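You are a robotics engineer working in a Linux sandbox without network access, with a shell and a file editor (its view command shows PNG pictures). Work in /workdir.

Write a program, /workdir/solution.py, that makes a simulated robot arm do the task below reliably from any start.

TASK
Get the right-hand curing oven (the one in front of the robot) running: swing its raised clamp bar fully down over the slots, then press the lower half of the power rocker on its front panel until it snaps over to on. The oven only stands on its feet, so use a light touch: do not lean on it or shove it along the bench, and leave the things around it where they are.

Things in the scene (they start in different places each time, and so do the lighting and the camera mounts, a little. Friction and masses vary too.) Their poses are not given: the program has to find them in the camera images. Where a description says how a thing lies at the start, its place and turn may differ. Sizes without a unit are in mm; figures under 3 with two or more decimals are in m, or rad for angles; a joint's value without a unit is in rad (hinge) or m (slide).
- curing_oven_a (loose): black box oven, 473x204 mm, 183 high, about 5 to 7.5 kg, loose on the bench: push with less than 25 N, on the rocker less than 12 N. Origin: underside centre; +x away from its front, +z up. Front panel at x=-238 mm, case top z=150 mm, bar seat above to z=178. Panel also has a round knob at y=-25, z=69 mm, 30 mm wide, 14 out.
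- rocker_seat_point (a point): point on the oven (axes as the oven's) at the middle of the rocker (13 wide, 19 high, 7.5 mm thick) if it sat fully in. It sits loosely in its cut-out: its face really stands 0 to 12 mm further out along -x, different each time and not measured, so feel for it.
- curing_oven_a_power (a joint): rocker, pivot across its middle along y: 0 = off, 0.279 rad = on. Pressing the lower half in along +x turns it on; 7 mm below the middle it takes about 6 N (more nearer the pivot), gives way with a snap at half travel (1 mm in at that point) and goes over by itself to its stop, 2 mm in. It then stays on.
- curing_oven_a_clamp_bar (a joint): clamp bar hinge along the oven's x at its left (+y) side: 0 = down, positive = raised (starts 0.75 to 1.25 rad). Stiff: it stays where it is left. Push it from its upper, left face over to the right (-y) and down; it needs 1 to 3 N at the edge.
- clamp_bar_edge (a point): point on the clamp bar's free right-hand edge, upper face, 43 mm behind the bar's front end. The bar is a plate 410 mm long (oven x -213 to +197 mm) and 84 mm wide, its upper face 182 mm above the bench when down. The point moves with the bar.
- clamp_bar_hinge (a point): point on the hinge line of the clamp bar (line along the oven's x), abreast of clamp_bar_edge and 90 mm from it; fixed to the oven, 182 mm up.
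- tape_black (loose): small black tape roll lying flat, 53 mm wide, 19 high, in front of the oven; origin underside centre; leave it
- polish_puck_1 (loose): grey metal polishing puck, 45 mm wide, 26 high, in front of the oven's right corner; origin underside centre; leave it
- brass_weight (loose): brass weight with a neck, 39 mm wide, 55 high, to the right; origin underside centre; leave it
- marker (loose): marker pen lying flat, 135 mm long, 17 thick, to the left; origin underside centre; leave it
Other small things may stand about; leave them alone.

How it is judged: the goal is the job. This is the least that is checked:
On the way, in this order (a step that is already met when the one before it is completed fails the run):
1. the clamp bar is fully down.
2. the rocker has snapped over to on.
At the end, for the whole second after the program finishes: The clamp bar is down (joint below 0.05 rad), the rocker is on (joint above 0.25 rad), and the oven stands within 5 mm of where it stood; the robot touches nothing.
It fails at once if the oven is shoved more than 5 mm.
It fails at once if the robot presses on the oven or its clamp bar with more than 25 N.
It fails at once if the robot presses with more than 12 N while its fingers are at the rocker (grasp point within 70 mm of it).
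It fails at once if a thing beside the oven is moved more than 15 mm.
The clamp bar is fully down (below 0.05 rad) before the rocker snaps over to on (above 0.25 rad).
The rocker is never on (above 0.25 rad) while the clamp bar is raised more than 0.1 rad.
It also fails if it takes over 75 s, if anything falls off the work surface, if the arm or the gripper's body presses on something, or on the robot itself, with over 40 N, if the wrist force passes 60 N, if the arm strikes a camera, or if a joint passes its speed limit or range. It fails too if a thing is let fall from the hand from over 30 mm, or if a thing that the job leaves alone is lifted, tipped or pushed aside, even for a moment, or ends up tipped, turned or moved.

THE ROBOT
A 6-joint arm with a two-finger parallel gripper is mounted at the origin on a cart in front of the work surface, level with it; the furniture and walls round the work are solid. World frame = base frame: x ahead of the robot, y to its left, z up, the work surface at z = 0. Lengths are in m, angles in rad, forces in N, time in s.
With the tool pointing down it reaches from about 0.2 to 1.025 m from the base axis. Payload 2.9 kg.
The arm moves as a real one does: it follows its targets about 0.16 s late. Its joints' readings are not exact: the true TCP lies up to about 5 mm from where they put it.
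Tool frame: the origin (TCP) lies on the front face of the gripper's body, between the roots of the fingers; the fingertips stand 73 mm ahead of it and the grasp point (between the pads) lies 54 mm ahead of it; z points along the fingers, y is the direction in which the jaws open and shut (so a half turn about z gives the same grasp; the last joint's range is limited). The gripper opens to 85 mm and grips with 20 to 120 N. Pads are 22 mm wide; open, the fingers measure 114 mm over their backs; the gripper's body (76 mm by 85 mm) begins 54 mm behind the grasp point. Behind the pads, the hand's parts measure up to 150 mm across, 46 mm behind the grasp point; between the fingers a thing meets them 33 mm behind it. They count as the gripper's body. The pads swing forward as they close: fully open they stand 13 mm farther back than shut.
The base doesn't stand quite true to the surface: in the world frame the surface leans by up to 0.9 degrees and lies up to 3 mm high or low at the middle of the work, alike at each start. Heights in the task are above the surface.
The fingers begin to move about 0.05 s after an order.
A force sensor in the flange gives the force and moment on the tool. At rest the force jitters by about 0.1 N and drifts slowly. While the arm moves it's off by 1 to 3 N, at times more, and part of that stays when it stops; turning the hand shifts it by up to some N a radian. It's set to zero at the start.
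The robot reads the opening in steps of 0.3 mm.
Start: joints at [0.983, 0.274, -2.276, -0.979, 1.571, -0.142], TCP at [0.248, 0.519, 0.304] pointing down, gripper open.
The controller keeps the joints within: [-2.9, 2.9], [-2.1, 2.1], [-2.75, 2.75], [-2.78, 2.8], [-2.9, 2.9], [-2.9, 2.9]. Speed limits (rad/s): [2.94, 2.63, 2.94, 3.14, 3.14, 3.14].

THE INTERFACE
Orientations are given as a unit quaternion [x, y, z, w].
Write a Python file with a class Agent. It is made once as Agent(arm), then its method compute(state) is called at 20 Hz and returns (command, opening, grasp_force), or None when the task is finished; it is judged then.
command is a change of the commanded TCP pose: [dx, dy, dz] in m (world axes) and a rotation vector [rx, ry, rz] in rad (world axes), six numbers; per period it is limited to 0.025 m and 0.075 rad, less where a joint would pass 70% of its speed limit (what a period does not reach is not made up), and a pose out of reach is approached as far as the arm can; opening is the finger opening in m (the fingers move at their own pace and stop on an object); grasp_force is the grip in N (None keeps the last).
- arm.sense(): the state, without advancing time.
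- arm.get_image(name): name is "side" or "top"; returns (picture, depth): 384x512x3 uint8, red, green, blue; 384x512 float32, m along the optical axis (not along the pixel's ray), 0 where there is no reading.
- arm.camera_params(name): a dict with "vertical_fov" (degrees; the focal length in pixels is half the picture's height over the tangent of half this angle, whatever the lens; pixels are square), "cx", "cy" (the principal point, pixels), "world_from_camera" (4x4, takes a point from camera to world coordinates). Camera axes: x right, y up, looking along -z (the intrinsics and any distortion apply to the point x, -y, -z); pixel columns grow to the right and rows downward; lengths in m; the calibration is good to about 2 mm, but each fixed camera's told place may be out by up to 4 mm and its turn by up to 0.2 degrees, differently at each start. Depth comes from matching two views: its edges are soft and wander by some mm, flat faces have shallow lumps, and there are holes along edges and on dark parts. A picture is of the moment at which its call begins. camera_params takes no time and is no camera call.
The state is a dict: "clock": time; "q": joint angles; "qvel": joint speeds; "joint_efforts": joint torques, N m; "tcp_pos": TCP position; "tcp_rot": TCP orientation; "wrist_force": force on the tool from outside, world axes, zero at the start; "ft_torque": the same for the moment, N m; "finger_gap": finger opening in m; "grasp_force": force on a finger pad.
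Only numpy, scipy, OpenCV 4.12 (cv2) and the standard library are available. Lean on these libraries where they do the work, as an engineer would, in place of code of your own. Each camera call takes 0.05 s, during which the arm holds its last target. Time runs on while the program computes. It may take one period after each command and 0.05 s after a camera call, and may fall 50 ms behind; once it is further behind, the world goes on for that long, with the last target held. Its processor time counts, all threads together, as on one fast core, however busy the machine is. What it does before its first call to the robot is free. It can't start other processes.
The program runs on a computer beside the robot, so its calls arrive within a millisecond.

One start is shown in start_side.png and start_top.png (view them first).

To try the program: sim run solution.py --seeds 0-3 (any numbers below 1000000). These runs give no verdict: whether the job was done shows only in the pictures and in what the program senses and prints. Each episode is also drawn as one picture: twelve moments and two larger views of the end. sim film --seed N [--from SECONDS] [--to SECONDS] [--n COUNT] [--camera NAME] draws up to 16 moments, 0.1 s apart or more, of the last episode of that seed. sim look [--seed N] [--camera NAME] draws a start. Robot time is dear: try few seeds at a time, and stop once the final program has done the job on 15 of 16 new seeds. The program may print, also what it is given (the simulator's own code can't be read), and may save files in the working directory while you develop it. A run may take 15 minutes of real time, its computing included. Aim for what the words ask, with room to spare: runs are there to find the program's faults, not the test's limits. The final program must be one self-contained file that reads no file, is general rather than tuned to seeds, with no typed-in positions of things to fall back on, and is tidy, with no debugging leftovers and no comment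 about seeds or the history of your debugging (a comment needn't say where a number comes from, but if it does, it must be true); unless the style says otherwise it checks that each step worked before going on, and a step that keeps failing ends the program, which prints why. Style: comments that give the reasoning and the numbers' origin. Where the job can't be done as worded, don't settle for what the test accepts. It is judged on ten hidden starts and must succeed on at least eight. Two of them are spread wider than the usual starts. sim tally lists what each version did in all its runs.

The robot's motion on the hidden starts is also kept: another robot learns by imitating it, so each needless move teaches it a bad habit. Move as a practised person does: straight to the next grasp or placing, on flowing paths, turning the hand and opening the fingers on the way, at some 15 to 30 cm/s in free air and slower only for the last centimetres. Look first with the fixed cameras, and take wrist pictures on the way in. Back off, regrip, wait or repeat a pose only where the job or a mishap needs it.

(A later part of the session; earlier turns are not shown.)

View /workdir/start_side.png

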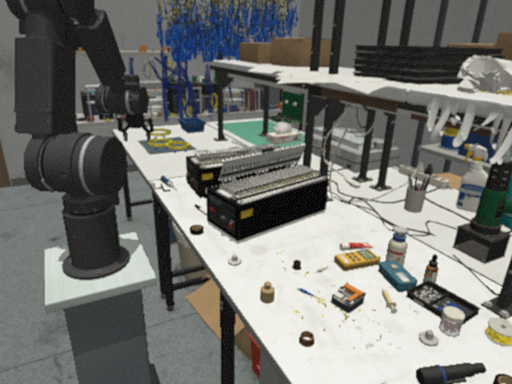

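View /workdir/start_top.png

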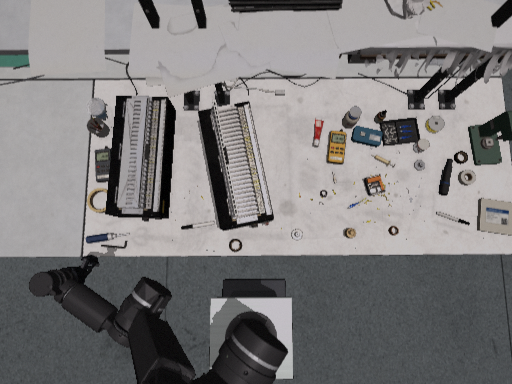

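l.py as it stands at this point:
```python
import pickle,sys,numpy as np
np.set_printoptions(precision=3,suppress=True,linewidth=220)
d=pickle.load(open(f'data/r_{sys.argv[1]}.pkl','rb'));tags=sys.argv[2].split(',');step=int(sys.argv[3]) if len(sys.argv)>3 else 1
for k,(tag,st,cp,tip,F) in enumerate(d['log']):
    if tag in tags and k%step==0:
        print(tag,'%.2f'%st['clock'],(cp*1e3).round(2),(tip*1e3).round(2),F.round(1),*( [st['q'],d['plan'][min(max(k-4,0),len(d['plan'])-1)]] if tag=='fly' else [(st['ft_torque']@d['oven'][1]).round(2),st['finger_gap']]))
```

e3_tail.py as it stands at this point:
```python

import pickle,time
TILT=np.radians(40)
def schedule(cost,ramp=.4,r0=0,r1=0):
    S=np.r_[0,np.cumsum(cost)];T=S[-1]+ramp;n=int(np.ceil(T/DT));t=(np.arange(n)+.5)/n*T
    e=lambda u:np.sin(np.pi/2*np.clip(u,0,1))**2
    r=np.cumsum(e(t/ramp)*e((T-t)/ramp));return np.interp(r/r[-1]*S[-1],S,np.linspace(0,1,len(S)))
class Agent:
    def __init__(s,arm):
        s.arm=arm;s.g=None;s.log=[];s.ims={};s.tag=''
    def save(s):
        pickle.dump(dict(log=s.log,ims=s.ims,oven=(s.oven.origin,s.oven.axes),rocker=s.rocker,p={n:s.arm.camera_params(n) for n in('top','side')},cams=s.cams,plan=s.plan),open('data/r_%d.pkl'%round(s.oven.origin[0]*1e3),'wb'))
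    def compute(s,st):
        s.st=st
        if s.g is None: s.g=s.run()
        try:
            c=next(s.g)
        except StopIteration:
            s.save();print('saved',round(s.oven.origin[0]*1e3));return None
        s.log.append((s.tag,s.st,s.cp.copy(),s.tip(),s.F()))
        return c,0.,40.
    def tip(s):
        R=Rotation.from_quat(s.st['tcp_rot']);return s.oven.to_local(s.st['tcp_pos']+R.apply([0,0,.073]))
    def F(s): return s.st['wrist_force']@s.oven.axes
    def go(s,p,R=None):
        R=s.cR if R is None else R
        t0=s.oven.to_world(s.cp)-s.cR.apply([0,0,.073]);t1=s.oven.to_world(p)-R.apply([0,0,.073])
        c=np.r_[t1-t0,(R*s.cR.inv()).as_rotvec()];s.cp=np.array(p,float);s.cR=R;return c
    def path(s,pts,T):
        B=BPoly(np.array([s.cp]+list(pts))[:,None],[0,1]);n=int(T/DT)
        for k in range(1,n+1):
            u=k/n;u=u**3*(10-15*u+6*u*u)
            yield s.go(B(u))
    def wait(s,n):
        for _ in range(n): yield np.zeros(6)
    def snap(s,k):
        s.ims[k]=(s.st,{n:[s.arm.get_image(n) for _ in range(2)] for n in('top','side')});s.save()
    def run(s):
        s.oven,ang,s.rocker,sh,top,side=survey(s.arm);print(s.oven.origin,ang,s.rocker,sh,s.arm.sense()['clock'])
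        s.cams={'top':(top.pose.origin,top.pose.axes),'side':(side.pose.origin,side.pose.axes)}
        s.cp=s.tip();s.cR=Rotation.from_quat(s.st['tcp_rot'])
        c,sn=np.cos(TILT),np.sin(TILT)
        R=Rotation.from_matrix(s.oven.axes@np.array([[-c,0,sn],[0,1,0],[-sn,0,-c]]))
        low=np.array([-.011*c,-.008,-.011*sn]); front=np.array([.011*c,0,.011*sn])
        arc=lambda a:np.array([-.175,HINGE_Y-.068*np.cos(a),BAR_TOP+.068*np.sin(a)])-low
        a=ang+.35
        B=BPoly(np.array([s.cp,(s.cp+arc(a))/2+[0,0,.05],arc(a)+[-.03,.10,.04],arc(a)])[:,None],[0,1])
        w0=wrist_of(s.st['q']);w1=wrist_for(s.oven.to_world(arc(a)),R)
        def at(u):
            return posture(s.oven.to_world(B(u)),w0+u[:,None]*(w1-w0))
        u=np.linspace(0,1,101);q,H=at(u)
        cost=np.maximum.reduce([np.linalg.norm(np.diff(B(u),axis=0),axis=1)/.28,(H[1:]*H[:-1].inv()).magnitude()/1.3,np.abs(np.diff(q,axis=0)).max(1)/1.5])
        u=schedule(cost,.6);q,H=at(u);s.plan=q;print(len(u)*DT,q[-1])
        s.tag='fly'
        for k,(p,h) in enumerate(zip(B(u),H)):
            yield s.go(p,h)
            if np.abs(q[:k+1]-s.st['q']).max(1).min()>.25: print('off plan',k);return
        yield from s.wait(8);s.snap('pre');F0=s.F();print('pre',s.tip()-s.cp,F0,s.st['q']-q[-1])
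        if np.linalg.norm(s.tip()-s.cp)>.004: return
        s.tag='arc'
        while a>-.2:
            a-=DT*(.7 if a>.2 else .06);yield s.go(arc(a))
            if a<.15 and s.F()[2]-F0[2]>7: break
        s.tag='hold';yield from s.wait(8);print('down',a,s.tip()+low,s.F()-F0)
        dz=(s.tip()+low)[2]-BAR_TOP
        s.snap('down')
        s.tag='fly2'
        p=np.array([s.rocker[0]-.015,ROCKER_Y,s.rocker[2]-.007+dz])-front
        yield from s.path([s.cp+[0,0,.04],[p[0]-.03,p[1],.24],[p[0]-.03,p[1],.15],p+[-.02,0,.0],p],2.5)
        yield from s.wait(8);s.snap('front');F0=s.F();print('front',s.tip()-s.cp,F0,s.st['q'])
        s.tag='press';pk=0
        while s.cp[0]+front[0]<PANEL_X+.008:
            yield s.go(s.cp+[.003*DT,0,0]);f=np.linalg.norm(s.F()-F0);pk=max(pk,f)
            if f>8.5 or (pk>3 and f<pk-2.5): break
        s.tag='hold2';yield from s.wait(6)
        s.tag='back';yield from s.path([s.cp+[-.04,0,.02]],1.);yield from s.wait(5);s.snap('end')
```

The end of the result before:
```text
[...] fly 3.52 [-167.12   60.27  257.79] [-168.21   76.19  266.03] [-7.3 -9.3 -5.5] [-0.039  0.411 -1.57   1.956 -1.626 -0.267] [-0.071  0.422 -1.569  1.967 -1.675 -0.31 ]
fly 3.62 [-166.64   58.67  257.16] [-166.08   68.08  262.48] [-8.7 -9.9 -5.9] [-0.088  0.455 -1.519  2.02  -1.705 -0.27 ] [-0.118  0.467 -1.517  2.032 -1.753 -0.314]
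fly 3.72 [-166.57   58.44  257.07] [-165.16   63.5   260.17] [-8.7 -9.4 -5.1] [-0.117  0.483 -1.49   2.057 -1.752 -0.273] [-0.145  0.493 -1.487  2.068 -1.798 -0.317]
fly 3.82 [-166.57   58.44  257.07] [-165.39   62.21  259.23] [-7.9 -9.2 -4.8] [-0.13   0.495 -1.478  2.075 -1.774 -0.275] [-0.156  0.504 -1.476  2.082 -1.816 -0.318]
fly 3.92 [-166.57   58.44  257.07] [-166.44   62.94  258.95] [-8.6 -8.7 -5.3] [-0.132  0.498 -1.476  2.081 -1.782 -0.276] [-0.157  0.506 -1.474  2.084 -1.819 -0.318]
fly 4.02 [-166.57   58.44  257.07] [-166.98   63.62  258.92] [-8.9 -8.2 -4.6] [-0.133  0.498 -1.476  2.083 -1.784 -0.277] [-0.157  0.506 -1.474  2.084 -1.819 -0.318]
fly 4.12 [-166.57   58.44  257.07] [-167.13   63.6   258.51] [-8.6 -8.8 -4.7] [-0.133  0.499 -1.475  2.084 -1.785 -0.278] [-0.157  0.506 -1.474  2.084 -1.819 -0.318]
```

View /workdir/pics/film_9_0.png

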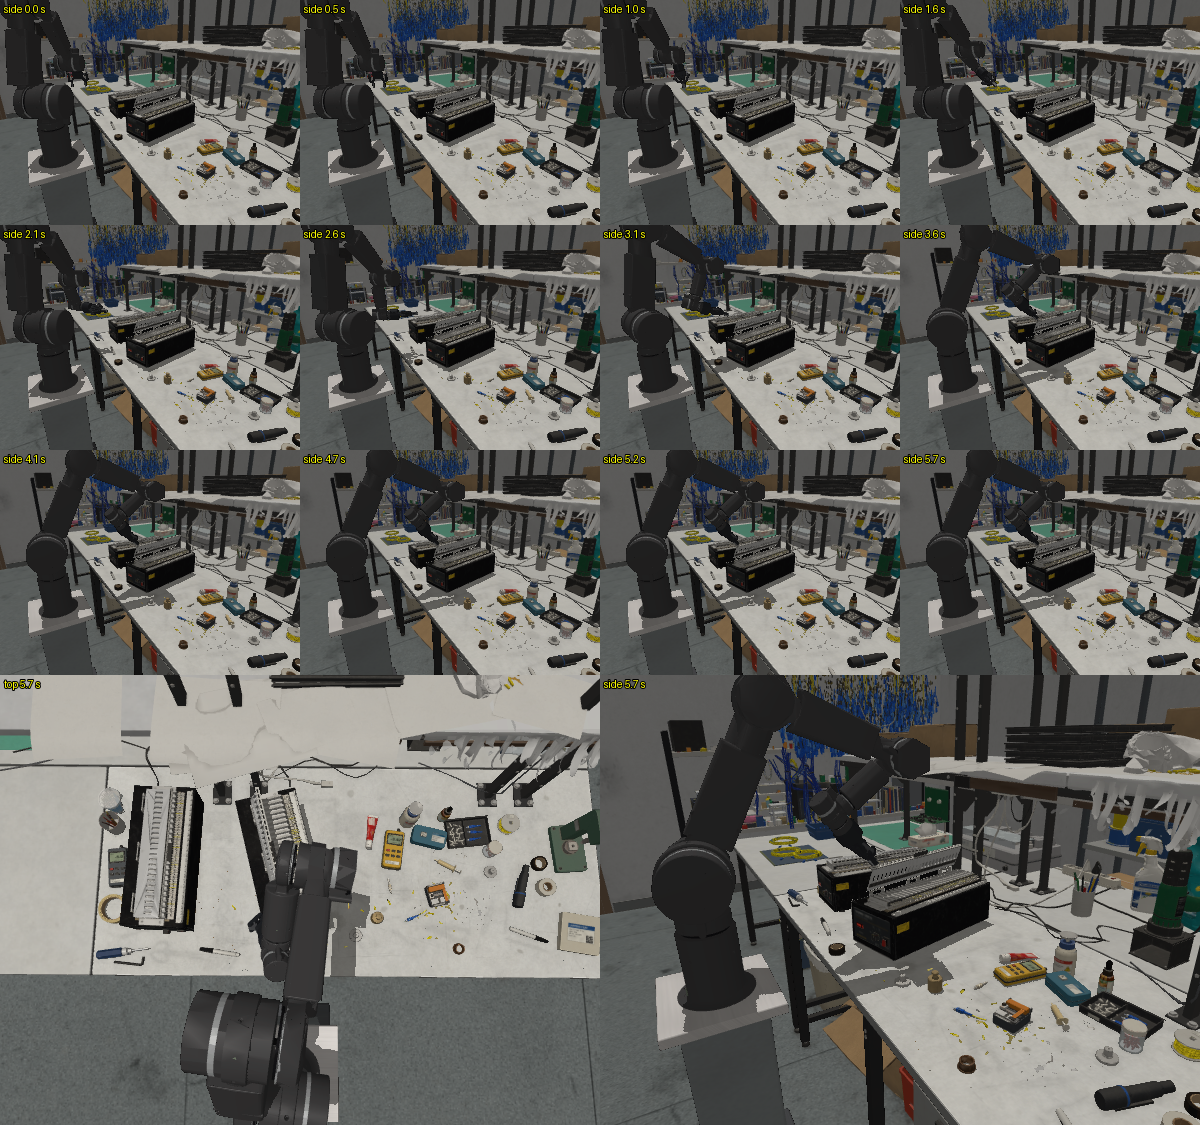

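```bash
cd /workdir; python3 - <<'E'
s=open('e3_tail.py').read()
a=s.index('def schedule');b=s.index('class Agent')
s=s[:a]+'''def schedule(cost,ramp,mid):
    S=np.r_[0,np.cumsum(cost)];T=S[-1]+ramp;t=np.linspace(0,T,500)
    e=lambda u:np.sin(np.pi/2*np.clip(u,0,1))**2
    r=np.cumsum(e(t/ramp)*e((T-t)/ramp));u=np.interp(r/r[-1]*S[-1],S,np.linspace(0,1,len(S)))
    ph=(np.interp(mid,u,t)+DT/2)%DT
    return np.interp(np.arange(ph,T+DT,DT),t,u)
'''+s[b:]
s=s.replace("schedule(cost,.6)","schedule(cost,.6,w0[1]/(w0[1]-w1[1]))")
s=s.replace("        if np.linalg.norm(s.tip()-s.cp)>.004: return\n","        s.cp=s.tip();s.cR=Rotation.from_quat(s.st['tcp_rot']);yield s.go(arc(a),R)\n")
open('e3_tail.py','w').write(s)
E
cat core.py kin_part.py e3_tail.py > e3.py; sim run e3.py --seeds 0;  python3 l.py 689 arc,hold,press,hold2,back
```

```text
seed 0: ran (22.02 s, 0.12 s of it while the program computed)
  peaks (forces smoothed over 0.04 s; joint_speed as a share of its limit): {'wrist_N': 15.19, 'joint_speed': 0.48}
  printed:
    [ 0.68864062  0.03946735 -0.00311869] 1.2125897661137515 [-0.25563915 -0.074       0.06204476] 1.0 0.3167
    3.45 [-0.15726618  0.50580045 -1.47405257  2.08351636 -1.81901993 -0.31789814]
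    pre [-6.89683892e-05  2.92731762e-03  1.33580456e-03] [-8.73538769 -8.81918346 -4.78521763] [ 0.01304198 -0.00388978  0.00023755  0.00107047  0.0173779   0.02090513]
    down -0.030410233886247574 [-0.17492039 -0.01772248  0.17959933] [-3.04121026 -2.69536282 15.02360946]
    front [-6.32398906e-05 -8.66518521e-04 -7.97486946e-04] [-8.87999756 -8.9158169  -4.69802045] [-0.67934972  0.81292505 -1.75926089  1.67863727 -2.09900952 -0.79562781]
    saved 689
seed 0 drawn, picture: /workdir/pics/film_10_0.png
1 run
arc 4.42 [-166.57   56.06  257.01] [-166.61   60.63  257.65] [-8.5 -8.5 -5. ] [-0.18  0.78 -0.25] 0.0
arc 4.47 [-166.57   53.69  256.86] [-166.59   60.52  257.59] [-8.5 -8.1 -5.2] [-0.17  0.76 -0.22] 0.0
arc 4.52 [-166.57   51.32  256.64] [-166.55   59.88  257.38] [-8.5 -8.4 -4.9] [-0.17  0.76 -0.22] 0.0
arc 4.57 [-166.57   48.96  256.33] [-166.63   58.    256.85] [-8.2 -8.5 -5.1] [-0.17  0.78 -0.23] 0.0
arc 4.62 [-166.57   46.61  255.93] [-166.65   55.33  256.29] [-8.9 -8.9 -5. ] [-0.18  0.79 -0.26] 0.0
arc 4.67 [-166.57   44.28  255.46] [-166.74   52.64  255.92] [-8.9 -9.3 -5.4] [-0.18  0.79 -0.26] 0.0
arc 4.72 [-166.57   41.97  254.9 ] [-166.64   50.01  255.59] [-8.8 -8.9 -4.6] [-0.18  0.77 -0.26] 0.0
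arc 4.77 [-166.57   39.67  254.27] [-166.53   47.5   255.27] [-9.2 -9.4 -4.9] [-0.18  0.77 -0.27] 0.0
arc 4.82 [-166.57   37.4   253.55] [-166.49   45.12  254.89] [-8.5 -8.9 -5.1] [-0.18  0.76 -0.26] 0.0
arc 4.87 [-166.57   35.16  252.75] [-166.5    42.85  254.46] [-8.5 -9.2 -4.7] [-0.19  0.77 -0.27] 0.0
arc 4.92 [-166.57   32.95  251.88] [-166.53   40.63  253.92] [-8.2 -8.7 -4.7] [-0.17  0.78 -0.25] 0.0
arc 4.97 [-166.57   30.76  250.93] [-166.55   38.43  253.3 ] [-8.5 -8.7 -4.7] [-0.18  0.8  -0.25] 0.0
arc 5.02 [-166.57   28.62  249.91] [-166.57   36.24  252.58] [-8.5 -9.1 -5. ] [-0.2   0.79 -0.25] 0.0
arc 5.07 [-166.57   26.51  248.8 ] [-166.64   34.09  251.8 ] [-8.4 -9.3 -5.4] [-0.19  0.75 -0.25] 0.0
arc 5.12 [-166.57   24.44  247.63] [-166.73   31.97  250.94] [-9.2 -8.6 -5. ] [-0.21  0.77 -0.27] 0.0
arc 5.17 [-166.57   22.41  246.39] [-166.88   29.9   250.02] [-9.4 -9.7 -5.2] [-0.19  0.76 -0.24] 0.0
arc 5.22 [-166.57   20.42  245.07] [-167.     28.11  249.1 ] [-7.1 -7.6 -2.2] [ 0.04  0.33 -0.03] -0.0
arc 5.27 [-166.57   18.49  243.69] [-167.19   26.19  248.11] [-6.1 -7.9 -2.3] [ 0.04  0.17 -0.03] -0.0
arc 5.32 [-166.57   16.6   242.23] [-167.44   24.24  247.04] [-5.7 -7.  -3.7] [0.07 0.19 0.02] -0.0
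arc 5.37 [-166.57   14.77  240.72] [-167.78   22.37  245.88] [-6.4 -6.5 -2.4] [0.08 0.21 0.  ] -0.0
arc 5.42 [-166.57   12.99  239.14] [-167.67   20.29  244.51] [-7.4 -6.9 -2.6] [-0.01  0.26 -0.07] -0.0
arc 5.47 [-166.57   11.26  237.5 ] [-167.49   18.09  242.99] [-9.1 -7.9 -1.3] [-0.09  0.41 -0.15] -0.0
arc 5.52 [-166.57    9.6   235.8 ] [-167.36   16.02  241.46] [-10.2  -8.7  -0.6] [-0.17  0.5  -0.2 ] -0.0
arc 5.57 [-166.57    7.99  234.04] [-167.22   14.07  239.94] [-10.7  -8.4  -1.2] [-0.12  0.65 -0.18] -0.0
arc 5.62 [-166.57    6.45  232.23] [-167.04   12.18  238.36] [-11.2  -7.2  -1.6] [-0.06  0.78 -0.15] -0.0
arc 5.67 [-166.57    4.97  230.36] [-166.83   10.37  236.75] [-10.6  -7.7  -1.5] [-0.02  0.85 -0.14] -0.0
arc 5.72 [-166.57    3.56  228.45] [-166.58    8.59  235.12] [-11.   -8.2  -2. ] [-0.01  0.88 -0.11] -0.0
arc 5.77 [-166.57    2.22  226.48] [-166.29    6.85  233.46] [-11.   -7.5  -2.3] [ 0.03  0.93 -0.09] -0.0
arc 5.82 [-166.57    0.94  224.47] [-165.98    5.16  231.77] [-11.4  -7.2  -2.6] [ 0.07  0.98 -0.09] -0.0
arc 5.87 [-166.57   -0.26  222.42] [-165.62    3.51  230.08] [-11.1  -7.4  -2.7] [ 0.08  0.94 -0.04] -0.0
arc 5.92 [-166.57   -1.39  220.33] [-165.24    1.91  228.36] [-10.8  -7.3  -2.6] [ 0.1   0.95 -0.05] -0.0
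arc 5.97 [-166.57   -2.45  218.19] [-164.82    0.33  226.63] [-10.6  -7.2  -2.4] [ 0.13  1.   -0.02] -0.0
arc 6.02 [-166.57   -3.43  216.03] [-164.45   -1.17  224.82] [-10.8  -6.5  -2.8] [ 0.1   0.96 -0.04] -0.0
arc 6.07 [-166.57   -4.33  213.82] [-164.5    -2.39  222.72] [-10.3  -7.2  -2.1] [-0.04  0.8  -0.14] -0.0
arc 6.12 [-166.57   -5.16  211.59] [-164.79   -3.45  220.37] [-8.6 -9.1 -1.6] [-0.31  0.38 -0.34] -0.0
arc 6.17 [-166.57   -5.91  209.33] [-165.12   -4.37  217.96] [-7.8 -9.7 -0.9] [-0.35  0.21 -0.34] 0.0
arc 6.22 [-166.57   -6.58  207.05] [-165.45   -5.11  215.59] [ -7.4 -10.9  -1.1] [-0.37  0.16 -0.36] 0.0
arc 6.27 [-166.57   -7.17  204.74] [-165.74   -5.82  213.25] [ -7.7 -10.2  -1.7] [-0.36  0.17 -0.36] 0.0
arc 6.32 [-166.57   -7.68  202.42] [-165.94   -6.53  210.9 ] [ -7.6 -10.2  -1.2] [-0.38  0.17 -0.36] 0.0
arc 6.37 [-166.57   -7.72  202.22] [-166.07   -7.19  208.56] [ -7.3 -10.3  -1.8] [-0.4   0.22 -0.38] 0.0
arc 6.42 [-166.57   -7.76  202.02] [-166.18   -7.79  206.21] [ -7.9 -10.   -2.2] [-0.42  0.24 -0.42] 0.0
arc 6.47 [-166.57   -7.79  201.82] [-166.34   -8.25  204.  ] [ -7.7 -10.4  -2. ] [-0.42  0.21 -0.4 ] 0.0
arc 6.52 [-166.57   -7.83  201.62] [-166.59   -8.46  202.3 ] [ -7.8 -10.3  -2.6] [-0.38  0.25 -0.38] 0.0
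arc 6.57 [-166.57   -7.87  201.42] [-166.76   -8.5   201.3 ] [ -7.6 -10.3  -2.8] [-0.37  0.28 -0.37] 0.0
arc 6.62 [-166.57   -7.91  201.22] [-166.77   -8.57  200.87] [-7.5 -9.6 -2.5] [-0.37  0.36 -0.35] 0.0
arc 6.67 [-166.57   -7.94  201.02] [-166.68   -8.63  200.77] [-8.1 -9.6 -2.6] [-0.31  0.47 -0.33] 0.0
arc 6.72 [-166.57   -7.98  200.82] [-166.6    -8.67  200.73] [-8.9 -9.4 -2.5] [-0.29  0.56 -0.31] 0.0
arc 6.77 [-166.57   -8.01  200.61] [-166.56   -8.7   200.65] [-9.2 -9.3 -2.7] [-0.27  0.61 -0.32] 0.0
arc 6.82 [-166.57   -8.05  200.41] [-166.54   -8.72  200.56] [-9.2 -9.1 -2.8] [-0.26  0.64 -0.32] 0.0
arc 6.87 [-166.57   -8.08  200.21] [-166.54   -8.75  200.46] [-9.4 -8.9 -2.6] [-0.25  0.65 -0.3 ] 0.0
arc 6.92 [-166.57   -8.11  200.01] [-166.53   -8.8   200.38] [-9.7 -8.8 -2.6] [-0.21  0.67 -0.28] 0.0
arc 6.97 [-166.57   -8.15  199.81] [-166.52   -8.83  200.29] [-9.8 -8.7 -2.7] [-0.22  0.68 -0.26] 0.0
arc 7.02 [-166.57   -8.18  199.61] [-166.53   -8.88  200.01] [-9.6 -8.9 -2.6] [-0.24  0.66 -0.28] 0.0
arc 7.07 [-166.57   -8.21  199.41] [-166.55   -8.92  199.57] [-9.5 -9.2 -2.5] [-0.28  0.64 -0.33] 0.0
arc 7.12 [-166.57   -8.24  199.2 ] [-166.57   -8.99  199.13] [-9.3 -9.2 -2.4] [-0.29  0.61 -0.33] 0.0
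arc 7.17 [-166.57   -8.27  199.  ] [-166.58   -9.05  198.78] [-9.  -9.2 -2.1] [-0.32  0.6  -0.37] 0.0
arc 7.22 [-166.57   -8.3   198.8 ] [-166.58   -9.1   198.52] [-9.  -9.2 -2.6] [-0.33  0.57 -0.36] 0.0
arc 7.27 [-166.57   -8.33  198.6 ] [-166.6    -9.15  198.33] [-9.1 -9.1 -2.7] [-0.32  0.6  -0.34] 0.0
arc 7.32 [-166.57   -8.36  198.4 ] [-166.6    -9.19  198.17] [-8.8 -9.4 -2.7] [-0.32  0.58 -0.34] 0.0
arc 7.37 [-166.57   -8.39  198.2 ] [-166.59   -9.22  198.03] [-8.8 -9.2 -2.7] [-0.3   0.57 -0.32] 0.0
arc 7.42 [-166.57   -8.41  197.99] [-166.6    -9.25  197.86] [-9.  -9.3 -2.8] [-0.31  0.58 -0.33] 0.0
arc 7.47 [-166.57   -8.44  197.79] [-166.6    -9.28  197.69] [-8.8 -9.5 -2.8] [-0.29  0.58 -0.36] 0.0
arc 7.52 [-166.57   -8.46  197.59] [-166.6    -9.31  197.5 ] [-8.6 -9.5 -2.7] [-0.31  0.59 -0.34] 0.0
arc 7.57 [-166.57   -8.49  197.39] [-166.61   -9.35  197.3 ] [-8.5 -9.4 -2.7] [-0.3   0.57 -0.34] 0.0
arc 7.62 [-166.57   -8.51  197.18] [-166.6    -9.4   197.09] [-8.6 -9.3 -2.7] [-0.31  0.58 -0.33] 0.0
arc 7.67 [-166.57   -8.54  196.98] [-166.59   -9.38  196.89] [-8.8 -9.6 -3.1] [-0.36  0.61 -0.38] 0.0
arc 7.72 [-166.57   -8.56  196.78] [-166.55   -9.29  196.73] [-8.7 -9.9 -2.7] [-0.42  0.61 -0.4 ] 0.0
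arc 7.77 [-166.57   -8.58  196.58] [-166.55   -9.33  196.53] [-8.8 -9.9 -2.7] [-0.41  0.61 -0.4 ] 0.0
arc 7.82 [-166.57   -8.61  196.37] [-166.55   -9.37  196.33] [-8.7 -9.7 -2.8] [-0.4   0.62 -0.41] 0.0
arc 7.87 [-166.57   -8.63  196.17] [-166.56   -9.4   196.12] [ -8.7 -10.   -2.5] [-0.4   0.61 -0.4 ] 0.0
arc 7.92 [-166.57   -8.65  195.97] [-166.56   -9.43  195.91] [-8.7 -9.6 -2.5] [-0.41  0.59 -0.4 ] 0.0
arc 7.97 [-166.57   -8.67  195.76] [-166.56   -9.46  195.7 ] [ -8.9 -10.2  -2.7] [-0.43  0.61 -0.42] 0.0
arc 8.02 [-166.57   -8.69  195.56] [-166.56   -9.48  195.51] [ -8.9 -10.4  -2.5] [-0.43  0.61 -0.44] 0.0
arc 8.07 [-166.57   -8.71  195.36] [-166.56   -9.51  195.3 ] [ -8.8 -10.   -2.5] [-0.43  0.6  -0.41] 0.0
arc 8.12 [-166.57   -8.73  195.15] [-166.57   -9.54  195.09] [ -8.9 -10.1  -2.5] [-0.44  0.61 -0.45] 0.0
arc 8.17 [-166.57   -8.75  194.95] [-166.57   -9.55  194.89] [ -9.  -10.2  -2.5] [-0.44  0.61 -0.44] 0.0
arc 8.22 [-166.57   -8.76  194.75] [-166.57   -9.58  194.68] [ -9.  -10.3  -2.4] [-0.45  0.6  -0.44] 0.0
arc 8.27 [-166.57   -8.78  194.54] [-166.56   -9.59  194.49] [ -8.9 -10.3  -2.5] [-0.43  0.62 -0.46] 0.0
arc 8.32 [-166.57   -8.8   194.34] [-166.56   -9.63  194.28] [ -9.  -10.4  -2.4] [-0.44  0.6  -0.44] 0.0
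arc 8.37 [-166.57   -8.81  194.14] [-166.57   -9.65  194.07] [ -9.1 -10.8  -2.5] [-0.48  0.62 -0.46] 0.0
arc 8.42 [-166.57   -8.83  193.93] [-166.58   -9.67  193.86] [ -9.1 -10.5  -2.3] [-0.47  0.6  -0.46] 0.0
arc 8.47 [-166.57   -8.84  193.73] [-166.58   -9.68  193.66] [ -9.1 -10.2  -2.4] [-0.42  0.58 -0.42] 0.0
arc 8.52 [-166.57   -8.85  193.53] [-166.58   -9.7   193.45] [ -9.  -10.2  -2.5] [-0.44  0.59 -0.43] 0.0
arc 8.57 [-166.57   -8.87  193.32] [-166.58   -9.72  193.25] [ -8.7 -10.3  -2.5] [-0.44  0.59 -0.43] 0.0
arc 8.62 [-166.57   -8.88  193.12] [-166.58   -9.73  193.05] [ -9.1 -10.8  -2.6] [-0.45  0.6  -0.44] 0.0
arc 8.67 [-166.57   -8.89  192.92] [-166.58   -9.75  192.84] [ -9.1 -10.7  -2.7] [-0.43  0.6  -0.45] 0.0
arc 8.72 [-166.57   -8.9   192.71] [-166.59   -9.77  192.63] [ -8.9 -10.6  -2.3] [-0.45  0.6  -0.44] 0.0
arc 8.77 [-166.57   -8.91  192.51] [-166.59   -9.79  192.43] [ -8.7 -10.5  -2.6] [-0.45  0.59 -0.45] 0.0
arc 8.82 [-166.57   -8.92  192.31] [-166.58   -9.82  192.22] [ -9.  -10.3  -2.8] [-0.46  0.59 -0.46] 0.0
arc 8.87 [-166.57   -8.93  192.1 ] [-166.58   -9.83  192.03] [ -9.  -10.4  -2.7] [-0.47  0.6  -0.44] 0.0
arc 8.92 [-166.57   -8.94  191.9 ] [-166.59   -9.84  191.82] [ -9.  -10.5  -2.4] [-0.48  0.59 -0.47] 0.0
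arc 8.97 [-166.57   -8.95  191.69] [-166.6    -9.86  191.6 ] [ -9.2 -10.8  -2.3] [-0.49  0.6  -0.49] 0.0
arc 9.02 [-166.57   -8.96  191.49] [-166.59   -9.88  191.41] [ -9.1 -10.7  -2.3] [-0.48  0.6  -0.48] 0.0
arc 9.07 [-166.57   -8.96  191.29] [-166.6    -9.88  191.2 ] [ -9.3 -10.9  -2.6] [-0.48  0.6  -0.48] 0.0
arc 9.12 [-166.57   -8.97  191.08] [-166.6    -9.89  191.  ] [ -9.1 -10.5  -2.6] [-0.44  0.61 -0.43] 0.0
arc 9.17 [-166.57   -8.98  190.88] [-166.6   -9.9  190.8] [ -9.  -10.6  -2.6] [-0.46  0.59 -0.45] 0.0
arc 9.22 [-166.57   -8.98  190.67] [-166.6    -9.91  190.59] [ -9.2 -10.9  -2.5] [-0.48  0.58 -0.46] 0.0
arc 9.27 [-166.57   -8.99  190.47] [-166.6    -9.92  190.39] [ -8.8 -10.8  -2.3] [-0.48  0.59 -0.47] 0.0
arc 9.32 [-166.57   -8.99  190.27] [-166.6    -9.92  190.17] [ -9.  -10.8  -2.5] [-0.49  0.58 -0.48] 0.0
arc 9.37 [-166.57   -8.99  190.06] [-166.6    -9.94  189.97] [ -8.8 -10.8  -2.5] [-0.49  0.59 -0.48] 0.0
arc 9.42 [-166.57   -9.    189.86] [-166.6    -9.96  189.77] [ -8.9 -10.8  -2.5] [-0.5   0.59 -0.48] 0.0
arc 9.47 [-166.57   -9.    189.65] [-166.6    -9.95  189.56] [ -9.  -11.1  -2.5] [-0.5   0.59 -0.47] 0.0
arc 9.52 [-166.57   -9.    189.45] [-166.6    -9.94  189.36] [ -9.1 -10.9  -2.8] [-0.47  0.59 -0.48] 0.0
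arc 9.57 [-166.57   -9.    189.25] [-166.53   -9.73  189.23] [ -9.1 -10.7  -2.4] [-0.46  0.61 -0.47] 0.0
arc 9.62 [-166.57   -9.    189.04] [-166.54   -9.71  189.02] [ -9.1 -11.1  -2.5] [-0.53  0.63 -0.51] 0.0
arc 9.67 [-166.57   -9.    188.84] [-166.54   -9.73  188.82] [ -9.6 -11.3  -2.4] [-0.52  0.62 -0.49] 0.0
arc 9.72 [-166.57   -9.    188.63] [-166.53   -9.72  188.62] [ -9.4 -10.9  -2.7] [-0.48  0.63 -0.48] 0.0
arc 9.77 [-166.57   -9.    188.43] [-166.54   -9.72  188.4 ] [ -9.5 -10.9  -2.5] [-0.48  0.62 -0.5 ] 0.0
arc 9.82 [-166.57   -8.99  188.23] [-166.54   -9.73  188.21] [ -9.2 -11.1  -2.6] [-0.51  0.63 -0.5 ] 0.0
arc 9.87 [-166.57   -8.99  188.02] [-166.53   -9.73  188.  ] [ -9.3 -11.   -2.7] [-0.48  0.61 -0.48] 0.0
arc 9.92 [-166.57   -8.99  187.82] [-166.53   -9.73  187.8 ] [ -9.3 -11.   -2.4] [-0.5   0.61 -0.49] 0.0
arc 9.97 [-166.57   -8.98  187.61] [-166.53   -9.72  187.6 ] [ -9.6 -10.9  -2.6] [-0.48  0.61 -0.47] 0.0
arc 10.02 [-166.57   -8.98  187.41] [-166.53   -9.73  187.4 ] [ -9.6 -10.9  -2.4] [-0.48  0.59 -0.49] 0.0
arc 10.07 [-166.57   -8.97  187.21] [-166.52   -9.72  187.2 ] [ -9.3 -10.9  -2.3] [-0.45  0.61 -0.45] -0.0
arc 10.12 [-166.57   -8.97  187.  ] [-166.53   -9.72  186.99] [ -9.  -10.9  -1.5] [-0.45  0.51 -0.48] -0.0
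hold 10.17 [-166.57   -8.97  187.  ] [-166.53   -9.71  186.85] [ -9.8 -11.2   3.4] [-0.57  0.04 -0.53] -0.0
hold 10.22 [-166.57   -8.97  187.  ] [-166.51   -9.72  186.76] [-10.6 -11.5   6.4] [-0.56 -0.23 -0.55] -0.0
hold 10.27 [-166.57   -8.97  187.  ] [-166.5    -9.73  186.72] [-11.1 -11.3   8.1] [-0.57 -0.37 -0.55] -0.0
hold 10.32 [-166.57   -8.97  187.  ] [-166.5    -9.73  186.69] [-11.4 -11.6   9.2] [-0.57 -0.45 -0.54] -0.0
hold 10.37 [-166.57   -8.97  187.  ] [-166.49   -9.73  186.68] [-11.6 -11.4   9.9] [-0.58 -0.48 -0.55] -0.0
hold 10.42 [-166.57   -8.97  187.  ] [-166.5    -9.72  186.67] [-11.6 -11.5  10.3] [-0.57 -0.51 -0.53] -0.0
hold 10.47 [-166.57   -8.97  187.  ] [-166.49   -9.73  186.68] [-11.4 -11.3  10.4] [-0.53 -0.5  -0.51] -0.0
hold 10.52 [-166.57   -8.97  187.  ] [-166.49   -9.73  186.67] [-11.6 -11.3  10.2] [-0.55 -0.5  -0.53] -0.0
press 13.67 [-278.92  -74.     45.57] [-279.13  -74.87   44.78] [-8.9 -8.9 -4.7] [-0.19  0.78 -0.28] 0.0
press 13.92 [-278.77  -74.     45.57] [-279.12  -74.93   44.73] [-9.1 -8.9 -4.7] [-0.2   0.76 -0.27] 0.0
press 13.97 [-278.62  -74.     45.57] [-279.11  -74.94   44.72] [-9.2 -8.9 -4.5] [-0.2   0.78 -0.26] 0.0
press 14.02 [-278.47  -74.     45.57] [-279.08  -75.     44.71] [-9.  -8.8 -4.5] [-0.18  0.77 -0.26] 0.0
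press 14.07 [-278.32  -74.     45.57] [-278.98  -75.02   44.7 ] [-8.9 -8.7 -4.6] [-0.17  0.8  -0.26] 0.0
press 14.12 [-278.17  -74.     45.57] [-278.79  -74.97   44.69] [-8.9 -9.1 -4.5] [-0.19  0.78 -0.26] 0.0
press 14.17 [-278.02  -74.     45.57] [-278.57  -74.94   44.68] [-8.9 -8.6 -4.5] [-0.18  0.77 -0.27] 0.0
press 14.22 [-277.87  -74.     45.57] [-278.38  -74.91   44.67] [-9.  -8.9 -4.6] [-0.19  0.78 -0.26] 0.0
press 14.27 [-277.72  -74.     45.57] [-278.2   -74.93   44.66] [-9.3 -9.  -4.6] [-0.18  0.79 -0.27] 0.0
press 14.32 [-277.57  -74.     45.57] [-278.03  -74.93   44.65] [-9.1 -8.7 -4.5] [-0.18  0.78 -0.28] 0.0
press 14.37 [-277.42  -74.     45.57] [-277.88  -74.95   44.63] [-9.1 -8.8 -4.6] [-0.18  0.79 -0.26] 0.0
press 14.42 [-277.27  -74.     45.57] [-277.72  -74.97   44.62] [-8.8 -8.8 -4.6] [-0.19  0.78 -0.25] 0.0
press 14.47 [-277.12  -74.     45.57] [-277.57  -75.     44.61] [-8.9 -9.1 -4.5] [-0.2   0.79 -0.28] 0.0
press 14.52 [-276.97  -74.     45.57] [-277.4   -75.04   44.6 ] [-9.  -8.8 -4.6] [-0.2   0.78 -0.26] 0.0
press 14.57 [-276.82  -74.     45.57] [-277.25  -75.06   44.59] [-9.  -9.1 -4.5] [-0.17  0.79 -0.26] 0.0
press 14.62 [-276.67  -74.     45.57] [-277.09  -75.09   44.59] [-9.  -9.1 -4.7] [-0.19  0.78 -0.26] 0.0
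press 14.67 [-276.52  -74.     45.57] [-276.92  -75.11   44.57] [-9.  -9.1 -4.7] [-0.18  0.79 -0.26] 0.0
press 14.72 [-276.37  -74.     45.57] [-276.76  -75.14   44.56] [-9.  -9.1 -4.8] [-0.2   0.78 -0.26] 0.0
press 14.77 [-276.22  -74.     45.57] [-276.59  -75.16   44.55] [-8.8 -8.9 -4.7] [-0.2   0.78 -0.26] 0.0
press 14.82 [-276.07  -74.     45.57] [-276.44  -75.18   44.53] [-9.  -8.9 -4.8] [-0.19  0.77 -0.26] 0.0
press 14.87 [-275.92  -74.     45.57] [-276.27  -75.2    44.53] [-9.  -8.9 -5. ] [-0.2   0.8  -0.26] 0.0
press 14.92 [-275.77  -74.     45.57] [-276.1   -75.22   44.51] [-8.8 -9.3 -5. ] [-0.19  0.77 -0.27] 0.0
press 14.97 [-275.62  -74.     45.57] [-275.95  -75.24   44.5 ] [-9.  -9.  -4.7] [-0.21  0.78 -0.25] 0.0
press 15.02 [-275.47  -74.     45.57] [-275.77  -75.26   44.5 ] [-9.1 -9.1 -5. ] [-0.19  0.8  -0.25] 0.0
press 15.07 [-275.32  -74.     45.57] [-275.61  -75.28   44.48] [-8.9 -8.9 -4.8] [-0.18  0.79 -0.28] 0.0
press 15.12 [-275.17  -74.     45.57] [-275.45  -75.29   44.47] [-8.9 -9.  -4.8] [-0.19  0.77 -0.26] 0.0
press 15.17 [-275.02  -74.     45.57] [-275.28  -75.31   44.46] [-9.2 -8.8 -4.7] [-0.19  0.78 -0.26] 0.0
press 15.22 [-274.87  -74.     45.57] [-275.12  -75.33   44.45] [-8.9 -9.  -4.8] [-0.19  0.78 -0.27] 0.0
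press 15.27 [-274.72  -74.     45.57] [-274.95  -75.36   44.45] [-8.9 -9.1 -4.7] [-0.2   0.77 -0.29] 0.0
press 15.32 [-274.57  -74.     45.57] [-274.78  -75.38   44.43] [-9.  -9.2 -4.7] [-0.2   0.78 -0.28] 0.0
press 15.37 [-274.42  -74.     45.57] [-274.61  -75.4    44.42] [-9.  -9.1 -4.9] [-0.2   0.79 -0.27] 0.0
press 15.42 [-274.27  -74.     45.57] [-274.6   -75.21   44.51] [-9.3 -9.1 -4.6] [-0.21  0.78 -0.26] 0.0
press 15.47 [-274.12  -74.     45.57] [-274.57  -75.07   44.59] [-9.  -9.1 -4.9] [-0.19  0.78 -0.25] 0.0
press 15.52 [-273.97  -74.     45.57] [-274.44  -75.05   44.61] [-9.3 -9.2 -4.8] [-0.19  0.78 -0.28] 0.0
press 15.57 [-273.82  -74.     45.57] [-274.31  -75.02   44.63] [-8.9 -9.2 -4.9] [-0.21  0.79 -0.27] 0.0
press 15.62 [-273.67  -74.     45.57] [-274.18  -74.99   44.64] [-8.6 -9.3 -4.7] [-0.21  0.8  -0.28] 0.0
press 15.67 [-273.52  -74.     45.57] [-274.05  -74.97   44.65] [-8.6 -9.2 -5.1] [-0.2   0.78 -0.26] 0.0
press 15.72 [-273.37  -74.     45.57] [-273.9   -74.95   44.67] [-8.5 -9.1 -4.8] [-0.19  0.79 -0.28] 0.0
press 15.77 [-273.22  -74.     45.57] [-273.77  -74.93   44.67] [-8.6 -9.2 -4.8] [-0.19  0.8  -0.27] 0.0
press 15.82 [-273.07  -74.     45.57] [-273.63  -74.92   44.68] [-8.7 -9.1 -4.8] [-0.19  0.78 -0.28] 0.0
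press 15.87 [-272.92  -74.     45.57] [-273.49  -74.91   44.68] [-8.7 -8.8 -5. ] [-0.21  0.79 -0.26] 0.0
press 15.92 [-272.77  -74.     45.57] [-273.35  -74.9    44.68] [-8.8 -8.9 -5. ] [-0.2   0.78 -0.26] 0.0
press 15.97 [-272.62  -74.     45.57] [-273.2   -74.9    44.69] [-8.7 -8.8 -5. ] [-0.19  0.78 -0.25] 0.0
press 16.02 [-272.47  -74.     45.57] [-273.05  -74.91   44.69] [-8.9 -8.8 -4.9] [-0.19  0.78 -0.28] 0.0
press 16.07 [-272.32  -74.     45.57] [-272.91  -74.9    44.69] [-8.6 -9.1 -5. ] [-0.18  0.81 -0.27] 0.0
press 16.12 [-272.17  -74.     45.57] [-272.75  -74.89   44.7 ] [-8.7 -8.8 -4.9] [-0.19  0.77 -0.26] 0.0
press 16.17 [-272.02  -74.     45.57] [-272.61  -74.89   44.7 ] [-8.8 -8.9 -4.9] [-0.18  0.78 -0.25] 0.0
press 16.22 [-271.87  -74.     45.57] [-272.46  -74.89   44.7 ] [-8.8 -8.9 -4.8] [-0.18  0.8  -0.26] 0.0
press 16.27 [-271.72  -74.     45.57] [-272.31  -74.88   44.7 ] [-8.8 -9.1 -4.8] [-0.19  0.79 -0.27] 0.0
press 16.32 [-271.57  -74.     45.57] [-272.16  -74.9    44.7 ] [-8.9 -8.7 -4.8] [-0.19  0.78 -0.26] 0.0
press 16.37 [-271.42  -74.     45.57] [-272.01  -74.88   44.7 ] [-9.  -9.  -4.7] [-0.19  0.78 -0.24] 0.0
press 16.42 [-271.27  -74.     45.57] [-271.87  -74.89   44.7 ] [-9.1 -9.1 -4.8] [-0.18  0.79 -0.25] 0.0
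press 16.47 [-271.12  -74.     45.57] [-271.72  -74.87   44.7 ] [-9.1 -8.8 -4.8] [-0.19  0.79 -0.26] 0.0
press 16.52 [-270.97  -74.     45.57] [-271.56  -74.88   44.7 ] [-8.8 -8.6 -4.7] [-0.18  0.79 -0.27] 0.0
press 16.57 [-270.82  -74.     45.57] [-271.42  -74.88   44.7 ] [-8.6 -8.7 -4.9] [-0.19  0.78 -0.27] 0.0
press 16.62 [-270.67  -74.     45.57] [-271.26  -74.89   44.71] [-8.8 -8.9 -4.9] [-0.18  0.78 -0.27] 0.0
press 16.67 [-270.52  -74.     45.57] [-271.11  -74.88   44.71] [-8.8 -8.6 -4.8] [-0.2   0.78 -0.24] 0.0
press 16.72 [-270.37  -74.     45.57] [-270.97  -74.88   44.7 ] [-8.8 -8.4 -4.8] [-0.2   0.78 -0.25] 0.0
press 16.77 [-270.22  -74.     45.57] [-270.82  -74.87   44.7 ] [-9.  -8.8 -5. ] [-0.18  0.79 -0.27] 0.0
press 16.82 [-270.07  -74.     45.57] [-270.66  -74.88   44.71] [-8.6 -8.7 -5. ] [-0.18  0.78 -0.27] 0.0
press 16.87 [-269.92  -74.     45.57] [-270.51  -74.89   44.71] [-8.6 -8.8 -5. ] [-0.19  0.78 -0.27] 0.0
press 16.92 [-269.77  -74.     45.57] [-270.36  -74.88   44.71] [-8.7 -8.9 -5. ] [-0.2   0.79 -0.26] 0.0
press 16.97 [-269.62  -74.     45.57] [-270.22  -74.87   44.7 ] [-8.9 -9.1 -5.1] [-0.19  0.79 -0.24] 0.0
press 17.02 [-269.47  -74.     45.57] [-270.06  -74.88   44.7 ] [-8.7 -8.9 -4.9] [-0.18  0.79 -0.27] 0.0
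press 17.07 [-269.32  -74.     45.57] [-269.92  -74.88   44.7 ] [-8.7 -9.1 -4.9] [-0.2   0.78 -0.25] 0.0
press 17.12 [-269.17  -74.     45.57] [-269.76  -74.87   44.7 ] [-8.6 -8.8 -4.6] [-0.18  0.79 -0.24] 0.0
press 17.17 [-269.02  -74.     45.57] [-269.61  -74.88   44.7 ] [-8.8 -8.9 -4.6] [-0.19  0.77 -0.25] 0.0
press 17.22 [-268.87  -74.     45.57] [-269.47  -74.88   44.7 ] [-8.7 -8.9 -5. ] [-0.18  0.77 -0.26] 0.0
press 17.27 [-268.72  -74.     45.57] [-269.31  -74.87   44.7 ] [-8.7 -8.9 -4.9] [-0.2   0.78 -0.28] 0.0
press 17.32 [-268.57  -74.     45.57] [-269.16  -74.88   44.71] [-8.7 -9.1 -5. ] [-0.18  0.77 -0.25] 0.0
press 17.37 [-268.42  -74.     45.57] [-269.02  -74.88   44.71] [-8.8 -9.  -5. ] [-0.2   0.77 -0.28] 0.0
press 17.42 [-268.27  -74.     45.57] [-268.86  -74.89   44.71] [-8.9 -9.1 -5.2] [-0.2   0.78 -0.28] 0.0
press 17.47 [-268.12  -74.     45.57] [-268.71  -74.88   44.71] [-8.8 -9.4 -5. ] [-0.2   0.77 -0.27] 0.0
press 17.52 [-267.97  -74.     45.57] [-268.56  -74.87   44.7 ] [-8.9 -9.1 -5.2] [-0.2   0.79 -0.28] 0.0
press 17.57 [-267.82  -74.     45.57] [-268.41  -74.88   44.71] [-8.9 -8.9 -5.6] [-0.2   0.78 -0.28] 0.0
press 17.62 [-267.67  -74.     45.57] [-268.27  -74.88   44.71] [-8.9 -9.1 -5.3] [-0.21  0.79 -0.27] 0.0
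press 17.67 [-267.52  -74.     45.57] [-268.11  -74.88   44.7 ] [-9.2 -9.2 -5.2] [-0.18  0.8  -0.28] 0.0
press 17.72 [-267.37  -74.     45.57] [-267.97  -74.88   44.7 ] [-9.3 -8.7 -5.3] [-0.19  0.78 -0.28] 0.0
press 17.77 [-267.22  -74.     45.57] [-267.81  -74.87   44.7 ] [-9.3 -9.  -5.3] [-0.2   0.8  -0.27] 0.0
press 17.82 [-267.07  -74.     45.57] [-267.67  -74.87   44.7 ] [-9.2 -9.1 -5.1] [-0.18  0.79 -0.28] 0.0
press 17.87 [-266.92  -74.     45.57] [-267.52  -74.88   44.7 ] [-9.  -9.  -5.1] [-0.19  0.79 -0.28] 0.0
press 17.92 [-266.77  -74.     45.57] [-267.36  -74.88   44.7 ] [-8.9 -8.8 -5.1] [-0.18  0.8  -0.27] 0.0
press 17.97 [-266.62  -74.     45.57] [-267.22  -74.88   44.7 ] [-9.  -8.9 -5. ] [-0.19  0.79 -0.27] 0.0
press 18.02 [-266.47  -74.     45.57] [-267.06  -74.88   44.7 ] [-9.1 -8.8 -5.2] [-0.17  0.77 -0.28] 0.0
press 18.07 [-266.32  -74.     45.57] [-266.91  -74.89   44.7 ] [-8.8 -8.7 -4.8] [-0.19  0.75 -0.28] 0.0
press 18.12 [-266.17  -74.     45.57] [-266.77  -74.88   44.71] [-8.7 -8.9 -5. ] [-0.2   0.8  -0.26] 0.0
press 18.17 [-266.02  -74.     45.57] [-266.61  -74.88   44.71] [-8.7 -8.8 -5.1] [-0.19  0.79 -0.25] 0.0
press 18.22 [-265.87  -74.     45.57] [-266.46  -74.89   44.71] [-9.  -9.2 -5. ] [-0.2   0.8  -0.27] 0.0
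press 18.27 [-265.72  -74.     45.57] [-266.34  -74.88   44.7 ] [-9.7 -9.  -5.1] [-0.19  0.88 -0.27] 0.0
press 18.32 [-265.57  -74.     45.57] [-266.26  -74.86   44.69] [-10.6  -9.3  -4.7] [-0.19  0.98 -0.27] 0.0
press 18.37 [-265.42  -74.     45.57] [-266.16  -74.86   44.68] [-11.7  -9.4  -4.5] [-0.22  1.1  -0.3 ] -0.0
press 18.42 [-265.27  -74.     45.57] [-266.08  -74.84   44.66] [-12.7  -9.4  -4.5] [-0.23  1.22 -0.33] -0.0
press 18.47 [-265.12  -74.     45.57] [-266.    -74.84   44.65] [-13.4  -9.7  -4.6] [-0.26  1.34 -0.35] -0.0
press 18.52 [-264.97  -74.     45.57] [-265.85  -74.84   44.64] [-13.2  -9.6  -5.1] [-0.24  1.38 -0.31] -0.0
press 18.57 [-264.82  -74.     45.57] [-265.67  -74.85   44.63] [-12.8  -9.2  -6. ] [-0.24  1.49 -0.29] 0.0
press 18.62 [-264.67  -74.     45.57] [-265.47  -74.88   44.61] [-12.6  -9.   -7.1] [-0.18  1.59 -0.28] 0.0
press 18.67 [-264.52  -74.     45.57] [-265.27  -74.88   44.59] [-12.3  -8.9  -8.5] [-0.17  1.68 -0.25] 0.0
press 18.72 [-264.37  -74.     45.57] [-265.07  -74.9    44.57] [-11.8  -8.7  -9.2] [-0.15  1.74 -0.22] 0.0
press 18.77 [-264.22  -74.     45.57] [-264.89  -74.9    44.55] [-11.5  -8.6 -10.2] [-0.13  1.81 -0.22] 0.0
press 18.82 [-264.07  -74.     45.57] [-264.69  -74.91   44.53] [-10.8  -8.  -11.2] [-0.11  1.87 -0.19] 0.0
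press 18.87 [-263.92  -74.     45.57] [-264.5   -74.92   44.53] [-10.3  -8.2 -12.2] [-0.09  1.91 -0.17] 0.0
hold2 18.92 [-263.92  -74.     45.57] [-264.32  -74.93   44.52] [ -9.7  -8.1 -13.2] [-0.06  1.98 -0.15] 0.0
hold2 18.97 [-263.92  -74.     45.57] [-264.12  -74.94   44.52] [ -9.2  -8.  -13.8] [-0.06  1.94 -0.13] 0.0
hold2 19.02 [-263.92  -74.     45.57] [-263.93  -74.96   44.53] [ -9.   -9.  -10.6] [-0.14  1.53 -0.23] 0.0
hold2 19.07 [-263.92  -74.     45.57] [-263.89  -74.92   44.63] [-10.2  -9.8 -10.4] [-0.25  1.65 -0.36] 0.0
hold2 19.12 [-263.92  -74.     45.57] [-263.87  -74.91   44.68] [-10.1  -9.6 -11.2] [-0.25  1.82 -0.33] 0.0
hold2 19.17 [-263.92  -74.     45.57] [-263.87  -74.92   44.68] [-10.   -9.5 -11.4] [-0.23  1.83 -0.29] 0.0
back 19.22 [-263.96  -74.     45.6 ] [-263.86  -74.92   44.68] [-10.1  -9.4 -11.5] [-0.22  1.83 -0.32] 0.0
back 19.27 [-264.26  -74.     45.74] [-263.87  -74.93   44.68] [-10.1  -9.5 -11.5] [-0.23  1.81 -0.31] 0.0
back 19.32 [-264.98  -74.     46.11] [-263.86  -74.92   44.68] [-10.1  -9.5 -11.5] [-0.24  1.84 -0.3 ] 0.0
back 19.37 [-266.23  -74.     46.73] [-263.86  -74.93   44.68] [-10.2  -9.5 -11.4] [-0.22  1.82 -0.3 ] 0.0
back 19.42 [-268.06  -74.     47.64] [-263.86  -74.93   44.69] [-10.1  -9.6 -11.2] [-0.23  1.82 -0.3 ] 0.0
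back 19.47 [-270.44  -74.     48.84] [-263.87  -74.92   44.68] [-10.2  -9.5 -11.3] [-0.25  1.8  -0.3 ] 0.0
back 19.52 [-273.32  -74.     50.28] [-263.87  -74.95   44.69] [ -9.6  -8.9 -11.2] [-0.17  1.77 -0.24] 0.0
back 19.57 [-276.61  -74.     51.92] [-264.4   -75.27   44.77] [-7.8 -9.2 -5.2] [-0.17  0.79 -0.24] 0.0
back 19.62 [-280.19  -74.     53.71] [-266.31  -75.48   44.68] [-7.5 -8.9 -4.9] [-0.2   0.74 -0.28] 0.0
back 19.67 [-283.92  -74.     55.57] [-269.24  -74.97   44.91] [-8.2 -8.4 -5.7] [-0.18  0.77 -0.26] 0.0
back 19.72 [-287.64  -74.     57.44] [-272.85  -74.1    46.05] [-8.8 -8.9 -5. ] [-0.21  0.78 -0.26] 0.0
back 19.77 [-291.22  -74.     59.22] [-276.87  -73.63   47.91] [-8.4 -9.1 -4.9] [-0.19  0.77 -0.26] 0.0
back 19.82 [-294.51  -74.     60.87] [-280.86  -73.59   50.32] [-9.1 -9.2 -4.6] [-0.2   0.77 -0.25] 0.0
back 19.87 [-297.39  -74.     62.31] [-284.61  -73.91   52.98] [-9.4 -9.6 -5.8] [-0.19  0.77 -0.26] 0.0
back 19.92 [-299.78  -74.     63.5 ] [-288.15  -74.43   55.56] [-8.6 -9.5 -4.5] [-0.2   0.76 -0.25] 0.0
back 19.97 [-301.6   -74.     64.42] [-291.5   -74.92   57.88] [-8.7 -9.6 -4.4] [-0.19  0.78 -0.24] 0.0
back 20.02 [-302.85  -74.     65.04] [-294.6   -75.27   59.82] [-8.6 -8.6 -5.5] [-0.18  0.76 -0.26] 0.0
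back 20.07 [-303.57  -74.     65.4 ] [-297.36  -75.45   61.39] [-8.1 -8.9 -5.5] [-0.17  0.76 -0.26] 0.0
back 20.12 [-303.87  -74.     65.55] [-299.67  -75.48   62.57] [-8.4 -9.1 -4.8] [-0.18  0.77 -0.27] 0.0
back 20.17 [-303.92  -74.     65.57] [-301.47  -75.43   63.42] [-8.6 -9.3 -4.6] [-0.17  0.76 -0.26] 0.0
back 20.22 [-303.92  -74.     65.57] [-302.7   -75.36   63.99] [-9.  -9.  -4.7] [-0.19  0.78 -0.26] 0.0
back 20.27 [-303.92  -74.     65.57] [-303.42  -75.28   64.31] [-8.5 -9.2 -5. ] [-0.19  0.78 -0.26] 0.0
back 20.32 [-303.92  -74.     65.57] [-303.72  -75.2    64.47] [-8.3 -9.1 -4.9] [-0.2   0.77 -0.27] 0.0
back 20.37 [-303.92  -74.     65.57] [-303.78  -75.13   64.52] [-8.6 -9.3 -4.8] [-0.21  0.78 -0.26] 0.0
back 20.42 [-303.92  -74.     65.57] [-303.76  -75.08   64.54] [-8.4 -9.2 -5. ] [-0.21  0.76 -0.28] 0.0
```

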